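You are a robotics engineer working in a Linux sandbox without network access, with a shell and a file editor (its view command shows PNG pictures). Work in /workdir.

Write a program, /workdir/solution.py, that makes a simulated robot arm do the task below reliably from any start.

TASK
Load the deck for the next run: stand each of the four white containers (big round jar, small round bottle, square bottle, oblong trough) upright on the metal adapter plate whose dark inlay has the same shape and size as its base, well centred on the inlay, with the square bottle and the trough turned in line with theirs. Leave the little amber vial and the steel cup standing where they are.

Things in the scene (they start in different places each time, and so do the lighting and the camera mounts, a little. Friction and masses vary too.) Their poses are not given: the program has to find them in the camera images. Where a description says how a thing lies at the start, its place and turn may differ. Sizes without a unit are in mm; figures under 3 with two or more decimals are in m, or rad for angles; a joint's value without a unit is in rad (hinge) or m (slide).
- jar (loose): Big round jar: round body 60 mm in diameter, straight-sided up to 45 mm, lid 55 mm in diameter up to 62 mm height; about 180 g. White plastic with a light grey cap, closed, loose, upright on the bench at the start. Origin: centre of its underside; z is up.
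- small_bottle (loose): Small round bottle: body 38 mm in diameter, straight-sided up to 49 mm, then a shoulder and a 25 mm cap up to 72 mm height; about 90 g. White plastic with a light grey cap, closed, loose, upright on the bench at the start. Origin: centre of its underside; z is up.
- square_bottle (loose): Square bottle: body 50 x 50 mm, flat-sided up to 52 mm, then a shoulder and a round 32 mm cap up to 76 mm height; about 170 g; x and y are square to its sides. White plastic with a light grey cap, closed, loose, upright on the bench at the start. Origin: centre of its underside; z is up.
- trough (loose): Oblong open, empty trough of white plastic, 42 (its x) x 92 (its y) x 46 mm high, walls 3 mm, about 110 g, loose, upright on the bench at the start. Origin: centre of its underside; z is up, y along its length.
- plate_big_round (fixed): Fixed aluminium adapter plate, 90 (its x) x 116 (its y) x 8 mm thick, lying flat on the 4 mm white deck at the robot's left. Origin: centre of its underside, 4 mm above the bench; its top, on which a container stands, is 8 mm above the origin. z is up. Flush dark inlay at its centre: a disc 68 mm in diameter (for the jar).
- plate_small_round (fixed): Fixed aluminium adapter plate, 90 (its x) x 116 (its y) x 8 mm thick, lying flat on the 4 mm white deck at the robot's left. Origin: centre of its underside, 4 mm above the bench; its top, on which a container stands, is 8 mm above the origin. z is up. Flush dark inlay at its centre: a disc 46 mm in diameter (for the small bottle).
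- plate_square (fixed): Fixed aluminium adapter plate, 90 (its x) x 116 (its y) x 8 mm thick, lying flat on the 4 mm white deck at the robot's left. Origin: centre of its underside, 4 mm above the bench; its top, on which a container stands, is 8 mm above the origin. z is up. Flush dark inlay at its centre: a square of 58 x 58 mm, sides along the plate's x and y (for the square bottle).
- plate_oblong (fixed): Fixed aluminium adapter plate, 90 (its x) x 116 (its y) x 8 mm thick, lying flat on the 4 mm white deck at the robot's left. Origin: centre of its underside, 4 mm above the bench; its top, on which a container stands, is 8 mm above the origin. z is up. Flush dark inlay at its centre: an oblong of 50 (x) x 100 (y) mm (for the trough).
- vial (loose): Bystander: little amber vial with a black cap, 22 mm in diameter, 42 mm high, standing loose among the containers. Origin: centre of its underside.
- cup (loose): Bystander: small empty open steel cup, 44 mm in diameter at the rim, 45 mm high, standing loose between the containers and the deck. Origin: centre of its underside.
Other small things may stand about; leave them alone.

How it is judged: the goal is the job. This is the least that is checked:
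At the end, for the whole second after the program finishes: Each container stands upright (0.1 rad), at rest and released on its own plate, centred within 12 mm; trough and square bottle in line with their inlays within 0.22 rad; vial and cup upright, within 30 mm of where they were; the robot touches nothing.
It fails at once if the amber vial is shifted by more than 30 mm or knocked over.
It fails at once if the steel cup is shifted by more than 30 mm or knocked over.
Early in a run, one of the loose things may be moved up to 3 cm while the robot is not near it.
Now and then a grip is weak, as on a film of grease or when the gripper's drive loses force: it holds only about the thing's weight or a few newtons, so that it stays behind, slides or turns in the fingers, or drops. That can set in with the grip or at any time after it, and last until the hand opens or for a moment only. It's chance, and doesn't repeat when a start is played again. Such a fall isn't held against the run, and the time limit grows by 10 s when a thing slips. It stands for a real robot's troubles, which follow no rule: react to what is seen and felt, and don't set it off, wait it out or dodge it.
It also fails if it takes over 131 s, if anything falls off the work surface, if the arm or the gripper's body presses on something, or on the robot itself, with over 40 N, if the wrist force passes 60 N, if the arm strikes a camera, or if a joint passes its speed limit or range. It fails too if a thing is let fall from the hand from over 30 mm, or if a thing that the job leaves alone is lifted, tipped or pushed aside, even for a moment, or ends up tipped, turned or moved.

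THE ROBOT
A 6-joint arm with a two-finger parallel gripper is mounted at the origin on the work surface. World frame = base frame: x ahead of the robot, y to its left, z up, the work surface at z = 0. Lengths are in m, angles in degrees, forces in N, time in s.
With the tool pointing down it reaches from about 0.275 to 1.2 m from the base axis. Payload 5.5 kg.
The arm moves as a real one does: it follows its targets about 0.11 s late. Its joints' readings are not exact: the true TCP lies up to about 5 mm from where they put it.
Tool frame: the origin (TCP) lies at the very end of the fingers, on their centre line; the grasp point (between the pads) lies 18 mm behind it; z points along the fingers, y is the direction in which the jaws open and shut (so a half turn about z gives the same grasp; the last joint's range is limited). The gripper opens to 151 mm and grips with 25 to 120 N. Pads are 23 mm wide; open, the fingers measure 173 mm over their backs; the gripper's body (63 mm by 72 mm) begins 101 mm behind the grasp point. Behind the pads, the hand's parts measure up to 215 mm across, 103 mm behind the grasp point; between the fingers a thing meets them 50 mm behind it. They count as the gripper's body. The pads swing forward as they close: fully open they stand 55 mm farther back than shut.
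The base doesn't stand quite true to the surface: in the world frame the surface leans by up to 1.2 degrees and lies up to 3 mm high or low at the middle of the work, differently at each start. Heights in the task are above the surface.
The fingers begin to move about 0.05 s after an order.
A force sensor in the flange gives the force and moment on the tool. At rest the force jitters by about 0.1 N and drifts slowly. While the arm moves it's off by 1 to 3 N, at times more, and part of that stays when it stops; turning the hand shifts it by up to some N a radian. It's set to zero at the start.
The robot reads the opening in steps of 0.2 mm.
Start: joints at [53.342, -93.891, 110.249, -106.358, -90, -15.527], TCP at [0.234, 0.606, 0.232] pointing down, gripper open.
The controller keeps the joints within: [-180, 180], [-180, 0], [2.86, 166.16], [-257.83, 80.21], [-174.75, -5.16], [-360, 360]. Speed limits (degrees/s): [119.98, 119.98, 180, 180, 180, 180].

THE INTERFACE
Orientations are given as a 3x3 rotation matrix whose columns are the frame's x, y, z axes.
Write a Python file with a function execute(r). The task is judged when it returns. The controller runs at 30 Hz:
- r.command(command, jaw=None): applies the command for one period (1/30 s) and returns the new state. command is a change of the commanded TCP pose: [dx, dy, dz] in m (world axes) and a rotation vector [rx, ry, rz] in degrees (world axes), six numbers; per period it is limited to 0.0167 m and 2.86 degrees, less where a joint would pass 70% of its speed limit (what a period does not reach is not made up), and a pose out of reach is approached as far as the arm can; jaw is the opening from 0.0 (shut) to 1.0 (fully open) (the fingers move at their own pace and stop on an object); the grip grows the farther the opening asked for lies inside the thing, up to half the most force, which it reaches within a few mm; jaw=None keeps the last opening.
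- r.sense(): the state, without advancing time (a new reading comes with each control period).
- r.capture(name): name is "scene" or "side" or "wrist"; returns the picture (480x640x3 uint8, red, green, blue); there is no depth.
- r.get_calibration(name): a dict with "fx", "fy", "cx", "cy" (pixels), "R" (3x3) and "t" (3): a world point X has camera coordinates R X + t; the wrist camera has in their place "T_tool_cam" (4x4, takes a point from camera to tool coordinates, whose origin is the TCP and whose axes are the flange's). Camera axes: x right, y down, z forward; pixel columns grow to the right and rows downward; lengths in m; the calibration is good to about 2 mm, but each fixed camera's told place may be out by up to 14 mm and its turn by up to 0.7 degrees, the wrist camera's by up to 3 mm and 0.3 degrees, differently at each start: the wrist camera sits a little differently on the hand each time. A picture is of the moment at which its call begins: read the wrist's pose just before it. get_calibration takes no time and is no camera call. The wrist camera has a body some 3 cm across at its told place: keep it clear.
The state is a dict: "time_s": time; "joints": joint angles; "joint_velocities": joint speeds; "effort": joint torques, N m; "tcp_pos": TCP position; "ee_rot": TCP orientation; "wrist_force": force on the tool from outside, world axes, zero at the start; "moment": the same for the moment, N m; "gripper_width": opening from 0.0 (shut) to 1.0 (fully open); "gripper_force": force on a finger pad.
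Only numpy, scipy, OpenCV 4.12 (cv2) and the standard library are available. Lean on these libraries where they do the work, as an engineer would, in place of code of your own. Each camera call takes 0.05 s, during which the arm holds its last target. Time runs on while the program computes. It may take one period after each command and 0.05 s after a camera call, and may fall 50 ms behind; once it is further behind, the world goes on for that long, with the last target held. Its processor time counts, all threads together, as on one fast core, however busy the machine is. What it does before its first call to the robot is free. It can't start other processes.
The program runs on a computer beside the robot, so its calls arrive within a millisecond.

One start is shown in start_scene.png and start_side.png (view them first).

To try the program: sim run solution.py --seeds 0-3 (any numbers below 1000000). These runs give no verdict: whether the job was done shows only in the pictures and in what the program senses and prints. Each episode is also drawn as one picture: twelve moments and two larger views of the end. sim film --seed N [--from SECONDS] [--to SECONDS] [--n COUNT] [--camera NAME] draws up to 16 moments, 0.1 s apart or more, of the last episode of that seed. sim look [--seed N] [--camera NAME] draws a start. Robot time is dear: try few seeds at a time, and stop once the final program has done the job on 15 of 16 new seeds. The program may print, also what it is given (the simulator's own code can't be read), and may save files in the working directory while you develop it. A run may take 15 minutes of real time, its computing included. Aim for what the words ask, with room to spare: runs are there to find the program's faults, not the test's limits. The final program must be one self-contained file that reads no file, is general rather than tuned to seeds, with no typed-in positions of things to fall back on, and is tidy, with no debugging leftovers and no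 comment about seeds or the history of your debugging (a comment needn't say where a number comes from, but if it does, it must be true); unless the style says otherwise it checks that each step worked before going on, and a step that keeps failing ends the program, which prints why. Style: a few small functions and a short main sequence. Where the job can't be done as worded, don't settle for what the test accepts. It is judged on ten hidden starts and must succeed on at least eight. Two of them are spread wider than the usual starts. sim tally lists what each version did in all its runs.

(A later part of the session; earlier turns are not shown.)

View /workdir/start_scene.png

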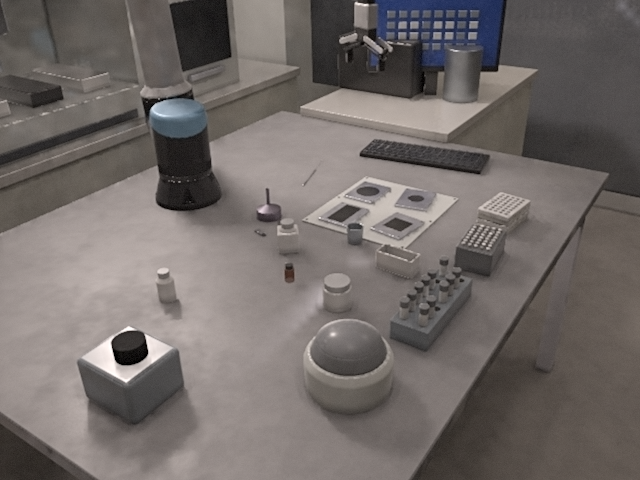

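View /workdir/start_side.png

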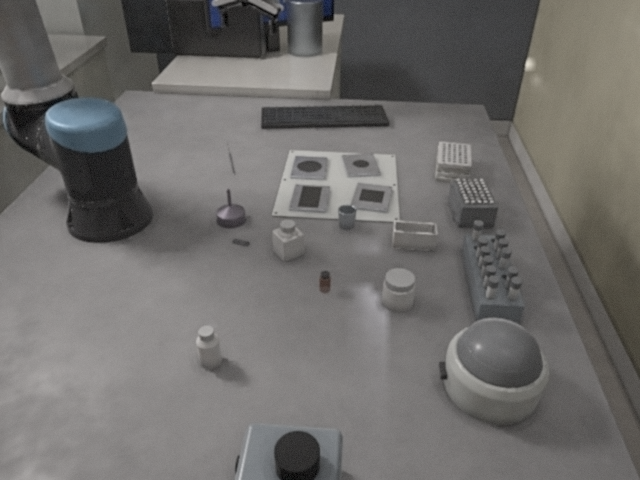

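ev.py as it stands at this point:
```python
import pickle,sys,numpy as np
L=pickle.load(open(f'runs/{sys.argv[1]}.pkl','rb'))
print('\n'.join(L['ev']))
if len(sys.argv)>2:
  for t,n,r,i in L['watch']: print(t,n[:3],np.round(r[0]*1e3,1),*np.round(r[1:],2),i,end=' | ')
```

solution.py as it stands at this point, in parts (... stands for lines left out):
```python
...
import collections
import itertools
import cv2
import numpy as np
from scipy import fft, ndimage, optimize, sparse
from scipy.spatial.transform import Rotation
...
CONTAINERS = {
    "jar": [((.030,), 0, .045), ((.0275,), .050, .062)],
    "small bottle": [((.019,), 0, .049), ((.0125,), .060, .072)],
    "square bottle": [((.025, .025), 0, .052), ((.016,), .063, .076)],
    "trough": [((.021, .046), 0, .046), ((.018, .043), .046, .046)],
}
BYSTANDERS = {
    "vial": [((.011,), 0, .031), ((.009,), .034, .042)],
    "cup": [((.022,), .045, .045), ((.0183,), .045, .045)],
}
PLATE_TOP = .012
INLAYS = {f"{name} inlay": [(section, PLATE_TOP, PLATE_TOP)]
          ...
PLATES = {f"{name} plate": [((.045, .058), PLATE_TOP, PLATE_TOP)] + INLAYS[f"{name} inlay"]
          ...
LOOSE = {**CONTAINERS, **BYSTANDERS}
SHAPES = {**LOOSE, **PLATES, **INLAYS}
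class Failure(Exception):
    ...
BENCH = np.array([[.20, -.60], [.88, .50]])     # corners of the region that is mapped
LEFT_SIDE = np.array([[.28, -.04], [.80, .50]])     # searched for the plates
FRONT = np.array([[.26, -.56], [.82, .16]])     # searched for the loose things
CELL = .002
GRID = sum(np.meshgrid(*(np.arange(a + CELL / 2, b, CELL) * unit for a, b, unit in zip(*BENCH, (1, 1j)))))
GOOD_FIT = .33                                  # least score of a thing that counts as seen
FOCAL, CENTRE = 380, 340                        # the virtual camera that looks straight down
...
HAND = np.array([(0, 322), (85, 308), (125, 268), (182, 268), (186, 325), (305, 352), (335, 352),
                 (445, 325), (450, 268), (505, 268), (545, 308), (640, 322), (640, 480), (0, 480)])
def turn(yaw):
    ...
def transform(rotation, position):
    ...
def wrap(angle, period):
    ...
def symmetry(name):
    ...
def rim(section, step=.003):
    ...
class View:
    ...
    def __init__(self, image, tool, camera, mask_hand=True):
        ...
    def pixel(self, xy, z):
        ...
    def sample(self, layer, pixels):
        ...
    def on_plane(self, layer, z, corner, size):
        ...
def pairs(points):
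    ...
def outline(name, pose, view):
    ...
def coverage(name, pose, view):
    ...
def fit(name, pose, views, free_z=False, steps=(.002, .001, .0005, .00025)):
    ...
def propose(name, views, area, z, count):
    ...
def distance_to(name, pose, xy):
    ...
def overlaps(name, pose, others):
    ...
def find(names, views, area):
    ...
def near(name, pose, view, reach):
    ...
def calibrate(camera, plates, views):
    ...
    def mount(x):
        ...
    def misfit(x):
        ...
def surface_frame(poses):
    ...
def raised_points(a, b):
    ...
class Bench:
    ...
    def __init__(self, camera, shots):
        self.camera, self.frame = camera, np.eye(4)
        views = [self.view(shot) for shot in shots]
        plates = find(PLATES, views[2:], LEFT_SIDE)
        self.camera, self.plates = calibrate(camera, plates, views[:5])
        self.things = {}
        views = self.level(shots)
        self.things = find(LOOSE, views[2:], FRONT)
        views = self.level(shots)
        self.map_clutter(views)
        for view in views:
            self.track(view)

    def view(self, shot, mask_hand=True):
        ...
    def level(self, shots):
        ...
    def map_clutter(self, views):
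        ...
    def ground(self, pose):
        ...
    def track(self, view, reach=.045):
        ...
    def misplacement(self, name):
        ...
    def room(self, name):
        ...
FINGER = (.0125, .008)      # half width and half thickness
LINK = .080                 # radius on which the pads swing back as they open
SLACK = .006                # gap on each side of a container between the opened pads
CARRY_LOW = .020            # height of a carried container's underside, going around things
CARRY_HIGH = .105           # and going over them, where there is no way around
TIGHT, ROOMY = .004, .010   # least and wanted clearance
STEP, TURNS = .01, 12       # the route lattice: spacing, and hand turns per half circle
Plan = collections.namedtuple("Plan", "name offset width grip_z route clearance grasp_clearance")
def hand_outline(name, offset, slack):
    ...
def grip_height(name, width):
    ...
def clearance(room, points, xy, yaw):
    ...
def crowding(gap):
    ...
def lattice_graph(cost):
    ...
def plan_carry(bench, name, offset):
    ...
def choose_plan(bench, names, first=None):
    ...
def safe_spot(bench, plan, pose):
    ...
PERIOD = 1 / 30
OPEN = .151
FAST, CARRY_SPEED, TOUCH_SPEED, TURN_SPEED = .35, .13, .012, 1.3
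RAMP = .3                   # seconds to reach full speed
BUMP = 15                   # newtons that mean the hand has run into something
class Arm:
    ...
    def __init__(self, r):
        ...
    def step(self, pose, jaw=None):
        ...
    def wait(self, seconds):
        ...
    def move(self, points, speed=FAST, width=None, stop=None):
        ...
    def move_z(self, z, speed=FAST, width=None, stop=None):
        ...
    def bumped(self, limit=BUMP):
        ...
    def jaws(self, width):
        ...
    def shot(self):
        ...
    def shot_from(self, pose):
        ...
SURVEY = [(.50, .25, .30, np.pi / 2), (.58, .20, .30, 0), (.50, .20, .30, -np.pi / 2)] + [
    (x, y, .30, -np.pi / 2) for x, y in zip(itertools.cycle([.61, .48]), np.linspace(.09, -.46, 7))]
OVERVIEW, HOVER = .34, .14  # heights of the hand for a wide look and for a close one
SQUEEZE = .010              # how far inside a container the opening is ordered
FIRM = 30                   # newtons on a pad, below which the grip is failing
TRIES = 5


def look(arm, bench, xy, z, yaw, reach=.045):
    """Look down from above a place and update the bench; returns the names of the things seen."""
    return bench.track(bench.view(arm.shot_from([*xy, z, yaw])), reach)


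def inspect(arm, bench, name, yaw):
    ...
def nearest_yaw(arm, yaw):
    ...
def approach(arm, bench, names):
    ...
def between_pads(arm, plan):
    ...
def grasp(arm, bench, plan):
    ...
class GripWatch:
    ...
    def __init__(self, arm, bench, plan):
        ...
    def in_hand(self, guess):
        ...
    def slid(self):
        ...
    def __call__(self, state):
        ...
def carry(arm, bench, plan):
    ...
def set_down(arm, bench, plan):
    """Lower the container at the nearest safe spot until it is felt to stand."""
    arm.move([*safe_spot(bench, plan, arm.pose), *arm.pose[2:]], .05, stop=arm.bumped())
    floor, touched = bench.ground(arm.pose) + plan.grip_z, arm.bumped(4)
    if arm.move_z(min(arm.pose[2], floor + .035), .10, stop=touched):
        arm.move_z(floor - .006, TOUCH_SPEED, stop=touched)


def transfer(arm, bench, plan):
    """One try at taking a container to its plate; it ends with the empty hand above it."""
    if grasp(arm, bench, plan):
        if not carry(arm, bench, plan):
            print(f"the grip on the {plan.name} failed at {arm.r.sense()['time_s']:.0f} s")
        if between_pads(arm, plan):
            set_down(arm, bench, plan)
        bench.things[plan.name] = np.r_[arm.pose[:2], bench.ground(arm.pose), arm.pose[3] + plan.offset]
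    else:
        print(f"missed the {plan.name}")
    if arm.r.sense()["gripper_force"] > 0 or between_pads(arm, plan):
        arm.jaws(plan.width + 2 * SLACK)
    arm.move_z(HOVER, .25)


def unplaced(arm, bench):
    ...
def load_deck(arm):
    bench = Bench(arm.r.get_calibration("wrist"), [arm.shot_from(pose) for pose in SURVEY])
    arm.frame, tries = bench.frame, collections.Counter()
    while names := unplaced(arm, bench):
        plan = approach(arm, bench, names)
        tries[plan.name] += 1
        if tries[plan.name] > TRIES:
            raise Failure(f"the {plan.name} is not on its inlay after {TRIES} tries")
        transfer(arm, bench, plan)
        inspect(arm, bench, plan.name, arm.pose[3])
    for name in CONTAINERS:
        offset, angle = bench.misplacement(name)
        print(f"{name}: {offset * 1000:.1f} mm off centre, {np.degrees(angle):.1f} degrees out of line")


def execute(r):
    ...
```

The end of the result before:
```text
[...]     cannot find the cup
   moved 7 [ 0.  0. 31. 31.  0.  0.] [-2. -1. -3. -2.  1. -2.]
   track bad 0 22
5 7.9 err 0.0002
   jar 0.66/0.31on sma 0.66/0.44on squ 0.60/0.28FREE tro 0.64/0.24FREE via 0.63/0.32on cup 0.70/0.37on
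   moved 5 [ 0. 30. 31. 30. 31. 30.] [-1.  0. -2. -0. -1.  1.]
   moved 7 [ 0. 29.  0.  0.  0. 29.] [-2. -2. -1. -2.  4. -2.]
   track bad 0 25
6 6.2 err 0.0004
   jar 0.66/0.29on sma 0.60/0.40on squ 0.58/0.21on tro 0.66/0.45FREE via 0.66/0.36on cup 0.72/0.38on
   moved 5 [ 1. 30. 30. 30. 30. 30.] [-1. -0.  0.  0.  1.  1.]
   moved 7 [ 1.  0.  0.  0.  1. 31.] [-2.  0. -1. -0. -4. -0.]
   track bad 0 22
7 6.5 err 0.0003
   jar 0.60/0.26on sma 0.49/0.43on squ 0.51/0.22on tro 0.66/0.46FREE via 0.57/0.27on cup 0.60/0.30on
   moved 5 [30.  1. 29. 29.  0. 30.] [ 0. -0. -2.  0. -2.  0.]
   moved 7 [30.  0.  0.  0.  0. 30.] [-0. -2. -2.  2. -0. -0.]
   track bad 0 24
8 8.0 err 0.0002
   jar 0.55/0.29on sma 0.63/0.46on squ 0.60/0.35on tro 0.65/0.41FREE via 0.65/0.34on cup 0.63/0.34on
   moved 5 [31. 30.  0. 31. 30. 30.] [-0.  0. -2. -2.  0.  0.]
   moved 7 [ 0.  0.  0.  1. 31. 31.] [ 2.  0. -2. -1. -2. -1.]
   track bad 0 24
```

```bash
cd /workdir; python3 - <<'E'
s=open('solution.py').read()
def rep(a,b):
    global s
    assert a in s,a
    s=s.replace(a,b)
rep("find(LOOSE, views[2:], FRONT)","find(LOOSE, views, FRONT)")
rep('''def look(arm''','''def survey(arm):
    """Photograph the bench and make it out, taking the pictures again if that fails."""
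    for last in (False, True):
        try:
            return Bench(arm.r.get_calibration("wrist"), [arm.shot_from(pose) for pose in SURVEY])
        except Failure:
            if last:
                raise


def look(arm''')
rep('''    bench = Bench(arm.r.get_calibration("wrist"), [arm.shot_from(pose) for pose in SURVEY])
    arm.frame''','''    bench = survey(arm)
    arm.frame''')
open('solution.py','w').write(s)
E
cat > force_tail.py <<'E'

_pc=plan_carry
def plan_carry(b,n,o): return _pc(b,n,0 if n=='trough' else o)
DONE=set();_call=GripWatch.__call__
def call(w,st):
    n=w.plan.name
    if n not in DONE:
        xy=complex(*w.arm.pose[:2])
        if n=='jar' and min(distance_to(k,p,xy) for k,p in w.bench.plates.items())<.002:
            DONE.add(n);print('forced stop',now());return True
        if n=='small bottle' and w.ticks>40:
            DONE.add(n);print('forced drop',now())
            d=np.r_[w.plan.route[min(20,len(w.plan.route)-1),:2]-w.arm.pose[:2],0,0];d*=.003/np.linalg.norm(d)
            for k in range(18): st=w.arm.step(w.arm.pose+d,(w.plan.width+(.004 if k<16 else -SQUEEZE))/OPEN)
    return _call(w,st)
GripWatch.__call__=call
E
cat solution.py dbg_tail.py force_tail.py > force.py; sim run force.py --seeds 40; python3 ev.py 9 | grep -v track
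```

```text
seed 40: ran (98.63 s, 3.62 s of it while the program computed)
  peaks (forces smoothed over 0.04 s; joint_speed as a share of its limit): {'wrist_N': 14.5, 'joint_speed': 0.41}
  printed:
    forced drop 22.1
    the grip on the small bottle failed at 23 s
      MOVED 24.7 small bottle [ 6.2 -7.5]
    forced stop 54.0
    the grip on the jar failed at 54 s
    jar: 0.4 mm off centre, 0.0 degrees out of line
    small bottle: 0.2 mm off centre, 0.0 degrees out of line
    square bottle: 0.6 mm off centre, 0.9 degrees out of line
    trough: 0.4 mm off centre, 0.2 degrees out of line
    minclear [(40, 37), (46, 40), (65, 43), (114, 91), (73, 34), (23, 13)]
    log 9 t 97.1917
seed 40 drawn, picture: /workdir/pics/film_17_40.png
1 run
15.9 plan small bottle True 41 38 65
17.2 plan small bottle True 40 37 66
20.1 grasp True 35.6 61.17938190681926
22.7 carry False
22.8 down None 20.0
26.0 plan small bottle True 46 40 63
27.4 plan small bottle True 46 40 63
30.2 grasp True 35.6 61.15222020232068
38.2 carry True
39.5 down None 13.8
43.4 plan jar True 65 43 51
44.7 plan jar True 65 43 51
47.6 grasp True 57.8 63.95190365477261
54.0 carry False
55.6 down None 11.4
59.0 plan jar True 113 91 6
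60.8 plan jar True 114 91 6
63.6 grasp True 58.0 64.10349331601822
65.0 carry True
66.5 down None 11.8
70.2 plan square bottle True 73 34 42
71.6 plan square bottle True 73 34 42
74.4 grasp True 48.7 63.25442433357239
80.3 carry True
81.8 down None 11.8
85.1 plan trough False 23 13 36
86.4 plan trough False 23 13 36
89.2 grasp True 91.0 72.979896068573
94.1 carry True
95.6 down None 12.2
```

```bash
cd /workdir; python3 - <<'E'
s=open('solution.py').read()
a=s.index("    floor, touched = ");b=s.index("def transfer")
s=s[:a]+'''    floor = bench.ground(arm.pose) + plan.grip_z
    arm.move_z(min(arm.pose[2], floor + .035), .10, stop=arm.bumped())
    rest = arm.wait(.1)["wrist_force"][2]

    def touched(state):
        return state["wrist_force"][2] - rest > 3.5

    while not arm.move_z(floor - .006, TOUCH_SPEED, stop=touched):
        if touched(arm.wait(.1)):       # a jolt passes; the surface goes on pushing back
            break


'''+s[b:]
open('solution.py','w').write(s)
E
cat solution.py; awk 'length>100' solution.py | wc -l
```

View /workdir/pics/film_17_40.png

```text
"""Stand four white containers on the adapter plates whose inlays match their bases.

The wrist camera surveys the bench. Known things are found by laying their outlines on the edges in
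the pictures, anything else that stands up by stereo. Each container is carried just above the
surface on a route around the other things, watched all the way, set down by feel and then checked
against its inlay. Lengths are in metres and angles in radians.
"""
import collections
import itertools

import cv2
import numpy as np
from scipy import fft, ndimage, optimize, sparse
from scipy.spatial.transform import Rotation

cv2.setNumThreads(1)

# ---------------------------------------------------------------- the things
# A shape is a stack of prisms (section, bottom, top), lowest first. A section is (radius,) or
# (half x, half y). A pose is (x, y, z, yaw) of the centre of the underside.
CONTAINERS = {
    "jar": [((.030,), 0, .045), ((.0275,), .050, .062)],
    "small bottle": [((.019,), 0, .049), ((.0125,), .060, .072)],
    "square bottle": [((.025, .025), 0, .052), ((.016,), .063, .076)],
    "trough": [((.021, .046), 0, .046), ((.018, .043), .046, .046)],
}
BYSTANDERS = {
    "vial": [((.011,), 0, .031), ((.009,), .034, .042)],
    "cup": [((.022,), .045, .045), ((.0183,), .045, .045)],
}
PLATE_TOP = .012
INLAYS = {f"{name} inlay": [(section, PLATE_TOP, PLATE_TOP)]
          for name, section in zip(CONTAINERS, [(.034,), (.023,), (.029, .029), (.025, .050)])}
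PLATES = {f"{name} plate": [((.045, .058), PLATE_TOP, PLATE_TOP)] + INLAYS[f"{name} inlay"]
          for name in CONTAINERS}
LOOSE = {**CONTAINERS, **BYSTANDERS}
SHAPES = {**LOOSE, **PLATES, **INLAYS}


class Failure(Exception):
    """A step that cannot be done; the message says why."""


# ---------------------------------------------------------------- vision
BENCH = np.array([[.20, -.60], [.88, .50]])     # corners of the region that is mapped
LEFT_SIDE = np.array([[.28, -.04], [.80, .50]])     # searched for the plates
FRONT = np.array([[.26, -.56], [.82, .16]])     # searched for the loose things
CELL = .002
GRID = sum(np.meshgrid(*(np.arange(a + CELL / 2, b, CELL) * unit for a, b, unit in zip(*BENCH, (1, 1j)))))
GOOD_FIT = .33                                  # least score of a thing that counts as seen
FOCAL, CENTRE = 380, 340                        # the virtual camera that looks straight down
# Where the open hand shows in the wrist picture, with a margin.
HAND = np.array([(0, 322), (85, 308), (125, 268), (182, 268), (186, 325), (305, 352), (335, 352),
                 (445, 325), (450, 268), (505, 268), (545, 308), (640, 322), (640, 480), (0, 480)])


def turn(yaw):
    c, s = np.cos(yaw), np.sin(yaw)
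    return np.array([[c, -s, 0], [s, c, 0], [0, 0, 1]])


def transform(rotation, position):
    return np.vstack([np.column_stack([rotation, position]), [0, 0, 0, 1]])


def wrap(angle, period):
    return (angle + period / 2) % period - period / 2


def symmetry(name):
    """The turn that brings a thing back onto itself; 0 for a round one."""
    section = SHAPES[name][0][0]
    return 0 if len(section) == 1 else np.pi / 2 if section[0] == section[1] else np.pi


def rim(section, step=.003):
    """Points around a section and their outward normals, as complex numbers."""
    if len(section) == 1:
        normals = np.exp(1j * np.linspace(0, 2 * np.pi, int(2 * np.pi * section[0] / step), False))
        return section[0] * normals, normals
    points, normals = [], []
    for k in range(4):
        out, half = section[k % 2], section[1 - k % 2]
        along = np.linspace(-half, half, int(2 * half / step) + 1)
        points.append((out + 1j * along) * 1j ** k)
        normals.append(np.full(len(along), 1j ** k))
    return np.concatenate(points), np.concatenate(normals)


class View:
    """A wrist picture, redrawn as if taken straight down with world axes, as a field of edges.

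    Each pixel holds the doubled angle of the gradient as a complex number of length up to 1, so
    faint and strong, dark-light and light-dark edges count alike.
    """

    def __init__(self, image, tool, camera, mask_hand=True):
        self.tool = tool
        pose = tool @ camera["T_tool_cam"]
        self.xy, self.z = complex(*pose[:2, 3]), pose[2, 3]
        K = np.array([[camera["fx"], 0, camera["cx"]], [0, camera["fy"], camera["cy"]], [0, 0, 1]])
        nadir = np.array([[FOCAL, 0, -CENTRE], [0, FOCAL, -CENTRE], [0, 0, -1]])
        H, size = nadir @ pose[:3, :3] @ np.linalg.inv(K), (2 * CENTRE, 2 * CENTRE)
        valid = np.zeros(image.shape[:2], np.uint8)
        valid[3:-3, 3:-3] = 1
        if mask_hand:
            cv2.fillPoly(valid, [HAND], 0)
        self.valid = cv2.warpPerspective(valid, H, size).astype(np.float32)
        grey = cv2.cvtColor(image, cv2.COLOR_RGB2GRAY).astype(np.float32)
        self.grey = cv2.GaussianBlur(cv2.warpPerspective(grey, H, size), (0, 0), .8)
        gx, gy = (cv2.Sobel(self.grey, -1, *d, scale=1 / 8) for d in ((1, 0), (0, 1)))
        weight = self.valid / (cv2.dilate(gx * gx + gy * gy, np.ones((3, 3))) + 2.0 ** 2)
        self.edges = cv2.merge([(gx * gx - gy * gy) * weight, 2 * gx * gy * weight])

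    def pixel(self, xy, z):
        return (xy - self.xy) * (FOCAL / (self.z - z)) + complex(CENTRE, CENTRE)

    def sample(self, layer, pixels):
        pixels = np.atleast_2d(pixels).astype(np.complex64)
        return cv2.remap(layer, pixels.real.copy(), pixels.imag.copy(), cv2.INTER_LINEAR)

    def on_plane(self, layer, z, corner, size):
        """A layer resampled on the level plane at height z, one pixel per CELL."""
        scale, origin = CELL * FOCAL / (self.z - z), self.pixel(complex(*corner), z)
        M = np.array([[scale, 0, origin.real], [0, scale, origin.imag]])
        return cv2.warpAffine(layer, M, size, flags=cv2.INTER_LINEAR | cv2.WARP_INVERSE_MAP)


def pairs(points):
    return np.column_stack([points.real, points.imag]).astype(np.float32)


def outline(name, pose, view):
    """The edges of a thing that a view can see: offsets from its origin, heights and normals."""
    centre, spin = complex(*pose[:2]), np.exp(1j * pose[3])
    parts, hulls = [], []
    for section, low, high in SHAPES[name][::-1]:
        xy, normal = (a * spin for a in rim(section))
        rows = [np.array([xy, np.full(len(xy), high), normal])]
        sight = view.xy - centre - xy
        front = (sight * normal.conj()).real > 0
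        if low == 0:
            rows.append(np.array([xy, np.zeros(len(xy)), normal])[:, front])
        for i in np.flatnonzero(front != np.roll(front, 1)):
            count = int((high - low) * abs(sight[i]) / (view.z - pose[2]) / .003)
            rows.append(np.array([np.full(count, xy[i]), np.linspace(low, high, count),
                                  np.full(count, 1j * sight[i] / abs(sight[i]))]))
        rows = np.hstack(rows)
        pixels = pairs(view.pixel(centre + rows[0], pose[2] + rows[1].real))
        parts.append(rows[:, [all(cv2.pointPolygonTest(h, p, False) < 0 for h in hulls)
                              for p in pixels.tolist()]])
        hulls.append(cv2.convexHull(pixels))
    xy, z, normal = np.hstack(parts)
    return xy, z.real, normal


def coverage(name, pose, view):
    """The share of a thing's outline that lies in the usable part of a view."""
    xy, z, _ = outline(name, pose, view)
    return view.sample(view.valid, view.pixel(complex(*pose[:2]) + xy, pose[2] + z)).mean()


def fit(name, pose, views, free_z=False, steps=(.002, .001, .0005, .00025)):
    """Lay a thing's outline on the edges of the views. Returns the pose and a score up to 1."""
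    pose = np.array(pose, float)
    models = [(view, *outline(name, pose, view)) for view in views]
    yaw, arm = pose[3], max(SHAPES[name][0][0])
    three = (0, -1, 1)
    moves = np.array(list(itertools.product(three, three, three if free_z else [0],
                                            three if symmetry(name) else [0]))) * [1, 1, 2, 1 / arm]
    for step in steps:
        for _ in range(4):
            tries = pose + moves * step
            x, y, z, a = tries.T[:, :, None]
            spin, scores = np.exp(1j * (a - yaw)), 0
            for view, xy, height, normal in models:
                edge = view.sample(view.edges, view.pixel(x + 1j * y + xy * spin, z + height))
                scores += (edge.view(np.complex64)[..., 0] * (normal * spin).conj() ** 2).real.mean(1)
            best = scores.argmax()
            pose = tries[best]
            if best == 0:
                break
    return pose, scores[best] / len(views)


def propose(name, views, area, z, count):
    """The poses in an area at which a thing's top rims best match the views."""
    size = tuple(fft.next_fast_len(int(n)) for n in (area[1] - area[0]) / CELL)
    layers = []
    for section, _, high in SHAPES[name]:
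        total = sum(v.on_plane(v.edges, z + high, area[0], size) for v in views)
        seen = sum(v.on_plane(v.valid, z + high, area[0], size) for v in views)
        edges = cv2.GaussianBlur(total / (seen[..., None] + .5), (0, 0), 1)
        layers.append((*rim(section, CELL), fft.fft2(edges.view(np.complex64)[..., 0])))
    yaws, scores = np.arange(0, symmetry(name) or .1, np.pi / 24), []
    for spin in np.exp(1j * yaws):
        spectrum = 0
        for xy, normal, edges in layers:
            kernel = np.zeros_like(edges)
            col, row = np.round(pairs(xy * spin / CELL)).astype(int).T
            kernel[row, col] = (normal * spin) ** 2
            spectrum += edges * fft.fft2(kernel).conj()
        scores.append(fft.ifft2(spectrum).real)
    scores = np.array(scores)
    best, poses = scores.max(0), []
    for _ in range(count):
        col, row = cv2.minMaxLoc(best)[3]
        poses.append([*(area[0] + CELL * np.array([col, row])), z, yaws[scores[:, row, col].argmax()]])
        cv2.circle(best, (col, row), 8, -1e9, -1)
    return poses


def distance_to(name, pose, xy):
    """How far points lie outside a thing's footprint; negative inside."""
    section = SHAPES[name][0][0]
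    local = (xy - complex(*pose[:2])) * np.exp(-1j * pose[3])
    if len(section) == 1:
        return abs(local) - section[0]
    dx, dy = abs(local.real) - section[0], abs(local.imag) - section[1]
    return np.hypot(np.maximum(dx, 0), np.maximum(dy, 0)) + np.minimum(np.maximum(dx, dy), 0)


def overlaps(name, pose, others):
    """Whether a thing would stand well inside one of the others."""
    centre, radius = complex(*pose[:2]), min(SHAPES[name][0][0])
    return any(distance_to(n, p, centre) < radius - .008 for n, p in others.items() if n != name)


def find(names, views, area):
    """Search an area for things, giving each place to the thing that fits it best."""
    candidates, found = [], {}
    for name in names:
        for pose in propose(name, views, area, 0, 7):
            seen = [v for v in views if coverage(name, pose, v) > .8]
            if not seen:
                continue
            pose, _ = fit(name, pose, seen, free_z=len(seen) > 1)
            # Only the best views count: a thing may be hidden, or be moved during the survey.
            scores = sorted(fit(name, pose, [v], steps=[.0003])[1] for v in seen)[-2:]
            if abs(pose[2]) < .016:
                candidates.append((np.mean(scores) - .15 / len(seen) ** 2, name, pose))
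    for score, name, pose in sorted(candidates, key=lambda c: -c[0]):
        if name not in found and score > GOOD_FIT and not overlaps(name, pose, found):
            found[name] = pose
    if len(found) < len(names):
        raise Failure("cannot find the " + ", ".join(n for n in names if n not in found))
    return found


def near(name, pose, view, reach):
    """Poses worth trying for a thing that may lie up to `reach` from where it was."""
    half = reach + np.linalg.norm(SHAPES[name][0][0])
    tries = propose(name, [view], pose[:2] + np.array([[-half], [half]]), pose[2], 3)
    return [p for p in tries if np.linalg.norm(p[:2] - pose[:2]) < reach]


def calibrate(camera, plates, views):
    """Correct the camera's mount so that all views agree on the inlays, and place the inlays."""
    told, sights = camera["T_tool_cam"], []
    for index, name in enumerate(CONTAINERS):
        plate, inlay = f"{name} plate", f"{name} inlay"
        for view in views:
            if coverage(inlay, plates[plate], view) > .95:
                tries = [plates[plate]] + near(plate, plates[plate], view, .015)
                pose, _ = max((fit(plate, p, [view]) for p in tries), key=lambda f: f[1])
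                pose, score = fit(inlay, pose, [view])
                ray = np.linalg.solve(view.tool @ told, [*pose[:2], pose[2] + PLATE_TOP, 1])
                if score > .5:
                    sights.append((index, np.linalg.inv(view.tool), ray[:2] / ray[2]))

    def mount(x):
        return transform(Rotation.from_rotvec(x[3:6]).as_matrix() @ told[:3, :3], told[:3, 3] + x[:3])

    def misfit(x):
        to_camera, centres = np.linalg.inv(mount(x)), x[6:].reshape(-1, 3) + [0, 0, PLATE_TOP]
        rays = np.array([to_camera @ to_tool @ [*centres[i], 1] for i, to_tool, _ in sights])
        errors = rays[:, :2] / rays[:, 2:3] - [seen for _, _, seen in sights]
        return np.r_[errors.ravel() / .001, (x - start) / np.r_[[.002] * 3, [.003] * 3, [.02] * 12]]

    if len({index for index, _, _ in sights}) < len(CONTAINERS):
        raise Failure("cannot see every inlay clearly")
    start = np.r_[np.zeros(6), np.ravel([plates[name][:3] for name in PLATES])]
    x = optimize.least_squares(misfit, start, loss="soft_l1", x_scale=.001).x
    return ({**camera, "T_tool_cam": mount(x)},
            {name: np.r_[p, plates[name][3]] for name, p in zip(PLATES, x[6:].reshape(-1, 3))})


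def surface_frame(poses):
    """The frame whose plane z = 0 passes through the origins of the things."""
    points = np.array([pose[:3] for pose in poses.values()])
    a, b, c = optimize.least_squares(lambda k: points[:, :2] @ k[:2] + k[2] - points[:, 2],
                                     np.zeros(3), loss="soft_l1", f_scale=.001).x
    return transform(Rotation.from_rotvec([b, -a, 0]).as_matrix(), [0, 0, c])


def raised_points(a, b):
    """Where things stand up from the bench, by stereo between two views from about one height."""
    base = b.xy - a.xy
    left, left_ok, right, right_ok = (
        cv2.warpAffine(layer, cv2.getRotationMatrix2D((CENTRE, CENTRE), np.angle(base, True), v.z / a.z),
                       layer.shape) for v in (a, b) for layer in (v.grey, v.valid))
    least, most = (int(FOCAL * abs(base) / (a.z - z)) for z in (-.02, .14))
    matcher = cv2.StereoSGBM_create(least, (most - least) // 16 * 16 + 16, 5, 200, 1600, 1, 0, 15, 60, 1)
    shift = matcher.compute(np.uint8(left), np.uint8(right)) / 16
    raised = (shift > FOCAL * abs(base) / (a.z - .015)) & (left_ok == 1)
    raised &= abs(cv2.Sobel(left, -1, 1, 0, scale=1 / 8)) > 2.5
    row, col = np.nonzero(raised)
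    xy = a.xy + (col + 1j * row - complex(CENTRE, CENTRE)) * base / shift[raised]
< truncated lines 309-427 >
def crowding(gap):
    return 1 + 200 * np.exp(-np.maximum(gap, 0) / .0055)


def lattice_graph(cost):
    """Neighbouring (turn, x, y) nodes, joined at their distance times their mean cost."""
    index, edges = np.arange(cost.size).reshape(cost.shape), []
    for move in list(itertools.product((-1, 0, 1), repeat=3))[:13]:
        a = index[:, 1:-1, 1:-1].ravel()
        b = np.roll(index, move, (0, 1, 2))[:, 1:-1, 1:-1].ravel()
        length = STEP * np.linalg.norm(np.multiply(move, (2, 1, 1)))
        edges.append((length * (cost.flat[a] + cost.flat[b]) / 2, a, b))
    weight, a, b = map(np.concatenate, zip(*edges))
    return sparse.csr_matrix((weight, (a, b)), (cost.size, cost.size))


def plan_carry(bench, name, offset):
    """The best grasp and route to the plate, with the container turned by `offset` in the hand."""
    start, goal, room = bench.things[name], bench.plates[f"{name} plate"], bench.room(name)
    here, there = complex(*start[:2]), complex(*goal[:2])
    body, fingers, width = hand_outline(name, offset, 0)
    loaded, opened = np.r_[body, fingers], hand_outline(name, offset, SLACK)[1]
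    xs, ys = (np.arange(low + (at - low) % STEP, high, STEP)
              for at, low, high in zip(start, *(BENCH + [[.08, .04], [-.08, -.04]])))
    nodes, yaws = xs[:, None] + 1j * ys, start[3] - offset + np.arange(TURNS) * np.pi / TURNS
    cost = np.array([crowding(clearance(room, loaded, nodes, yaw)) for yaw in yaws])
    for plate, pose in bench.plates.items():        # a plate's edge is no place to stop
        cost += .7 * (distance_to(plate, pose, nodes) < width / 2)

    period = symmetry(name) or np.pi / TURNS
    grasps = np.arange(0, TURNS, round(period / np.pi * TURNS))
    ends = (goal[3] - offset if symmetry(name) else yaws[0]) + np.arange(len(grasps)) * period
    gaps = clearance(room, opened, there, ends)
    ends = ends[gaps >= min(gaps.max(), 2 * ROOMY)]
    end_layers = np.round((ends - yaws[0]) / np.pi * TURNS).astype(int) % TURNS
    total, following, _ = sparse.csgraph.dijkstra(
        lattice_graph(cost), False, end_layers * nodes.size + abs(nodes - there).argmin(),
        return_predecessors=True, min_only=True)
    gaps, firsts = clearance(room, opened, here, yaws[grasps]), grasps * nodes.size + abs(nodes - here).argmin()
    best = np.argmin(total[firsts] + .05 * crowding(gaps) + 100 * (gaps < TIGHT))
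    path = [firsts[best]]
    while following[path[-1]] >= 0:
        path.append(following[path[-1]])

    layer, node = np.divmod([path[0]] + path, nodes.size)
    route = np.column_stack([pairs(nodes.flat[node]), np.unwrap(yaws[layer], period=np.pi)])
    end = ends[list(end_layers).index(layer[-1])]
    route[0, :2], route[-1] = start[:2], (*goal[:2], route[-1, 2] + wrap(end - route[-1, 2], np.pi))
    padded = np.pad(route, ((8, 8), (0, 0)), "reflect", reflect_type="odd")
    route = ndimage.gaussian_filter1d(padded, 1.5, axis=0)[8:-8]
    room_en_route = clearance(room, loaded, route[:, 0] + 1j * route[:, 1], route[:, 2])
    return Plan(name, offset, width, grip_height(name, width), route, room_en_route, gaps[best])


def choose_plan(bench, names, first=None):
    """The first roomy plan, far plates first and the trough by its narrow side; else the roomiest."""
    names = sorted(names, key=lambda name: (name != first, -bench.plates[f"{name} plate"][1]))
    plans = []
    for name, offset in [(n, np.pi / 2) for n in names] + [(n, 0) for n in names if n == "trough"]:
        plan = plan_carry(bench, name, offset)
        if min(plan.grasp_clearance, plan.clearance.min()) >= ROOMY:
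            return plan
        plans.append(plan)
    plan = max(plans, key=lambda p: (min(p.grasp_clearance, TIGHT), min(p.grasp_clearance, p.clearance.min())))
    if plan.grasp_clearance < 0:
        raise Failure("no room for the fingers beside the " + ", ".join(names))
    return plan


def safe_spot(bench, plan, pose):
    """The nearest place to a hand pose where the container can be stood down and let go."""
    here = complex(*pose[:2])
    spots = np.r_[here, GRID[::2, ::2][abs(GRID[::2, ::2] - here) < .2]]
    points = np.concatenate(hand_outline(plan.name, plan.offset, SLACK)[:2])
    good = clearance(bench.room(plan.name), points, spots, pose[3]) > np.where(spots == here, 0, ROOMY)
    base = rim(SHAPES[plan.name][0][0], .015)[0] * np.exp(1j * (pose[3] + plan.offset))
    for plate, at in bench.plates.items():      # well on a plate, or wholly off it
        good &= ((distance_to(plate, at, spots) < -.008)
                 | (distance_to(plate, at, spots[:, None] + base).min(1) > 0))
    best = spots[np.argmin(abs(spots - here) + ~good)]
    return best.real, best.imag


# ---------------------------------------------------------------- the arm
PERIOD = 1 / 30
OPEN = .151
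FAST, CARRY_SPEED, TOUCH_SPEED, TURN_SPEED = .35, .13, .012, 1.3
RAMP = .3                   # seconds to reach full speed
BUMP = 15                   # newtons that mean the hand has run into something


class Arm:
    """Moves the hand, pointing down, through poses (x, y, z, yaw) of the frame `self.frame`."""

    def __init__(self, r):
        self.r, self.frame = r, np.eye(4)
        state = r.sense()
        self.target = transform(state["ee_rot"], state["tcp_pos"])
        self.pose = np.r_[state["tcp_pos"], np.arctan2(*state["ee_rot"][1::-1, 0])]

    def step(self, pose, jaw=None):
        target = self.frame @ transform(turn(pose[3]) @ np.diag([1, -1, -1]), pose[:3])
        spin = Rotation.from_matrix(target[:3, :3] @ self.target[:3, :3].T).as_rotvec(degrees=True)
        state = self.r.command(np.r_[target[:3, 3] - self.target[:3, 3], spin], jaw)
        self.pose, self.target = np.array(pose), target
        return state

    def wait(self, seconds):
        for _ in range(round(seconds / PERIOD)):
            state = self.step(self.pose)
        return state

    def move(self, points, speed=FAST, width=None, stop=None):
        """Follow a line through the poses. Returns False if stop(state) cut the move short."""
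        points = np.vstack([self.pose, points])
        legs = np.diff(points, axis=0)
        times = np.maximum(np.linalg.norm(legs[:, :3], axis=1) / speed, abs(legs[:, 3]) / TURN_SPEED)
        times = np.r_[0, np.cumsum(times + 1e-6)]
        pace = np.convolve(np.ones(int(times[-1] / PERIOD) + 1), np.ones(round(RAMP / PERIOD)))
        for t in np.cumsum(pace) / pace.sum() * times[-1]:
            state = self.step([np.interp(t, times, column) for column in points.T],
                              None if width is None else width / OPEN)
            if stop and stop(state):
                return False
        return True

    def move_z(self, z, speed=FAST, width=None, stop=None):
        return self.move([*self.pose[:2], z, self.pose[3]], speed, width, stop)

    def bumped(self, limit=BUMP):
        """A stop test for a force that differs from the present one."""
        rest = self.r.sense()["wrist_force"]
        return lambda state: np.linalg.norm(state["wrist_force"] - rest) > limit

    def jaws(self, width):
        """Order an opening, wait for the fingers to stop, and return the opening reached."""
        widths = []
        while len(widths) < 7 or (np.ptp(widths[-4:]) > .0003 and len(widths) < 90):
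            widths.append(self.step(self.pose, width / OPEN)["gripper_width"] * OPEN)
        return widths[-1]

    def shot(self):
        state = self.r.sense()
        return self.r.capture("wrist"), transform(state["ee_rot"], state["tcp_pos"])

    def shot_from(self, pose):
        """Go to a pose, open the hand wide and take a picture at rest."""
        self.move(pose, width=OPEN)
        self.jaws(OPEN)
        image, self.target = self.shot()        # the next step makes up any lost motion
        return image, self.target


# ---------------------------------------------------------------- the job
# The first three views look at the deck from three sides; the rest zigzag across the bench.
SURVEY = [(.50, .25, .30, np.pi / 2), (.58, .20, .30, 0), (.50, .20, .30, -np.pi / 2)] + [
    (x, y, .30, -np.pi / 2) for x, y in zip(itertools.cycle([.61, .48]), np.linspace(.09, -.46, 7))]
OVERVIEW, HOVER = .34, .14  # heights of the hand for a wide look and for a close one
SQUEEZE = .010              # how far inside a container the opening is ordered
FIRM = 30                   # newtons on a pad, below which the grip is failing
TRIES = 5


def survey(arm):
    """Photograph the bench and make it out, taking the pictures again if that fails."""
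    for last in (False, True):
        try:
            return Bench(arm.r.get_calibration("wrist"), [arm.shot_from(pose) for pose in SURVEY])
        except Failure:
            if last:
                raise


def look(arm, bench, xy, z, yaw, reach=.045):
    """Look down from above a place and update the bench; returns the names of the things seen."""
    return bench.track(bench.view(arm.shot_from([*xy, z, yaw])), reach)


def inspect(arm, bench, name, yaw):
    """Measure a container from just above it, searching from higher up if it is not there."""
    for side in (0, .5, -.5):
        xy = bench.things[name][:2]
        if name not in look(arm, bench, xy, HOVER, yaw):
            look(arm, bench, xy, OVERVIEW, yaw + side, reach=.15)
        elif np.linalg.norm(bench.things[name][:2] - xy) < .02:
            return
    raise Failure(f"cannot find the {name} standing upright; it may have fallen over")


def nearest_yaw(arm, yaw):
    """Of a grasp and its half turn, the one nearer the hand, kept within half a turn of ahead."""
    yaw = arm.pose[3] + wrap(yaw - arm.pose[3], np.pi)
    return yaw - np.pi * np.trunc(yaw / np.pi)


def approach(arm, bench, names):
    """Hover over the next container, with a plan that a close look at it has confirmed."""
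    middle = np.mean([bench.things[name][:2] for name in [*names, *BYSTANDERS]], axis=0)
    look(arm, bench, middle, OVERVIEW, arm.pose[3])
    plan, inspected = choose_plan(bench, names), []
    while plan.name not in inspected:
        inspect(arm, bench, plan.name, nearest_yaw(arm, plan.route[0, 2]))
        inspected.append(plan.name)
        plan = choose_plan(bench, names, first=plan.name)
    plan.route[:, 2] += nearest_yaw(arm, plan.route[0, 2]) - plan.route[0, 2]
    return plan


def between_pads(arm, plan):
    return -.006 < arm.r.sense()["gripper_width"] * OPEN - plan.width < .003


def grasp(arm, bench, plan):
    """Go down around the container and close on it. Returns whether the hand has it."""
    x, y, yaw = plan.route[0]
    arm.move([x, y, HOVER, yaw], width=plan.width + 2 * SLACK)
    arm.jaws(plan.width + 2 * SLACK)
    if not arm.move_z(bench.things[plan.name][2] + plan.grip_z, .10, stop=arm.bumped(8)):
        return False
    arm.wait(.15)
    arm.jaws(plan.width - SQUEEZE)
    return between_pads(arm, plan)


class GripWatch:
    """A stop test for carrying: tells from the pads, the wrist and the camera that the grip fails."""

    def __init__(self, arm, bench, plan):
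        self.arm, self.bench, self.plan = arm, bench, plan
        self.bumped, self.ticks = arm.bumped(), 0
        self.seat, self.score = self.in_hand(0)

    def in_hand(self, guess):
        """Where the container appears, from the hand's axis and in hand axes, and its score."""
        view = self.bench.view(self.arm.shot(), mask_hand=False)
        heading, axis = complex(*view.tool[:2, 0]), complex(*view.tool[:2, 3])
        xy, z = axis + guess * heading, view.tool[2, 3] - self.plan.grip_z
        pose, score = fit(self.plan.name, [xy.real, xy.imag, z, np.angle(heading) + self.plan.offset],
                          [view], steps=(.001, .0005))
        return (complex(*pose[:2]) - axis) / heading, score

    def slid(self):
        seat, score = self.in_hand(self.seat)
        return abs(seat - self.seat) > .003 or score < .55 * self.score

    def __call__(self, state):
        self.ticks += 1
        return (state["gripper_force"] < FIRM or not between_pads(self.arm, self.plan)
                or self.bumped(state) or (self.ticks % 4 == 0 and self.slid()))


def carry(arm, bench, plan):
    """Lift the container and take it along its route. Returns whether it arrived firmly held."""
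    high = ndimage.maximum_filter1d(plan.clearance < TIGHT, 7)
    heights = np.where(high, CARRY_HIGH, CARRY_LOW) + plan.grip_z
    points = [(x, y, z, yaw) for i, (x, y, yaw) in enumerate(plan.route)
              for z in (heights[max(i - 1, 0)], heights[i])]
    watch = GripWatch(arm, bench, plan)
    return all(arm.move(leg, CARRY_SPEED, stop=watch) and not watch.slid() for leg in (points[0], points))


def set_down(arm, bench, plan):
    """Lower the container at the nearest safe spot until it is felt to stand."""
    arm.move([*safe_spot(bench, plan, arm.pose), *arm.pose[2:]], .05, stop=arm.bumped())
    floor = bench.ground(arm.pose) + plan.grip_z
    arm.move_z(min(arm.pose[2], floor + .035), .10, stop=arm.bumped())
    rest = arm.wait(.1)["wrist_force"][2]

    def touched(state):
        return state["wrist_force"][2] - rest > 3.5

    while not arm.move_z(floor - .006, TOUCH_SPEED, stop=touched):
        if touched(arm.wait(.1)):       # a jolt passes; the surface goes on pushing back
            break


def transfer(arm, bench, plan):
    """One try at taking a container to its plate; it ends with the empty hand above it."""
    if grasp(arm, bench, plan):
        if not carry(arm, bench, plan):
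            print(f"the grip on the {plan.name} failed at {arm.r.sense()['time_s']:.0f} s")
        if between_pads(arm, plan):
            set_down(arm, bench, plan)
        bench.things[plan.name] = np.r_[arm.pose[:2], bench.ground(arm.pose), arm.pose[3] + plan.offset]
    else:
        print(f"missed the {plan.name}")
    if arm.r.sense()["gripper_force"] > 0 or between_pads(arm, plan):
        arm.jaws(plan.width + 2 * SLACK)
    arm.move_z(HOVER, .25)


def unplaced(arm, bench):
    """The containers not yet well centred and in line; less strict once time runs short."""
    limits = (.004, .06) if arm.r.sense()["time_s"] < 110 else (.008, .14)
    return [name for name in CONTAINERS if np.any(np.greater(bench.misplacement(name), limits))]


def load_deck(arm):
    bench = survey(arm)
    arm.frame, tries = bench.frame, collections.Counter()
    while names := unplaced(arm, bench):
        plan = approach(arm, bench, names)
        tries[plan.name] += 1
        if tries[plan.name] > TRIES:
            raise Failure(f"the {plan.name} is not on its inlay after {TRIES} tries")
        transfer(arm, bench, plan)
        inspect(arm, bench, plan.name, arm.pose[3])
    for name in CONTAINERS:
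        offset, angle = bench.misplacement(name)
        print(f"{name}: {offset * 1000:.1f} mm off centre, {np.degrees(angle):.1f} degrees out of line")


def execute(r):
    try:
        load_deck(Arm(r))
    except Failure as failure:
        print("stopped:", failure)
19
```

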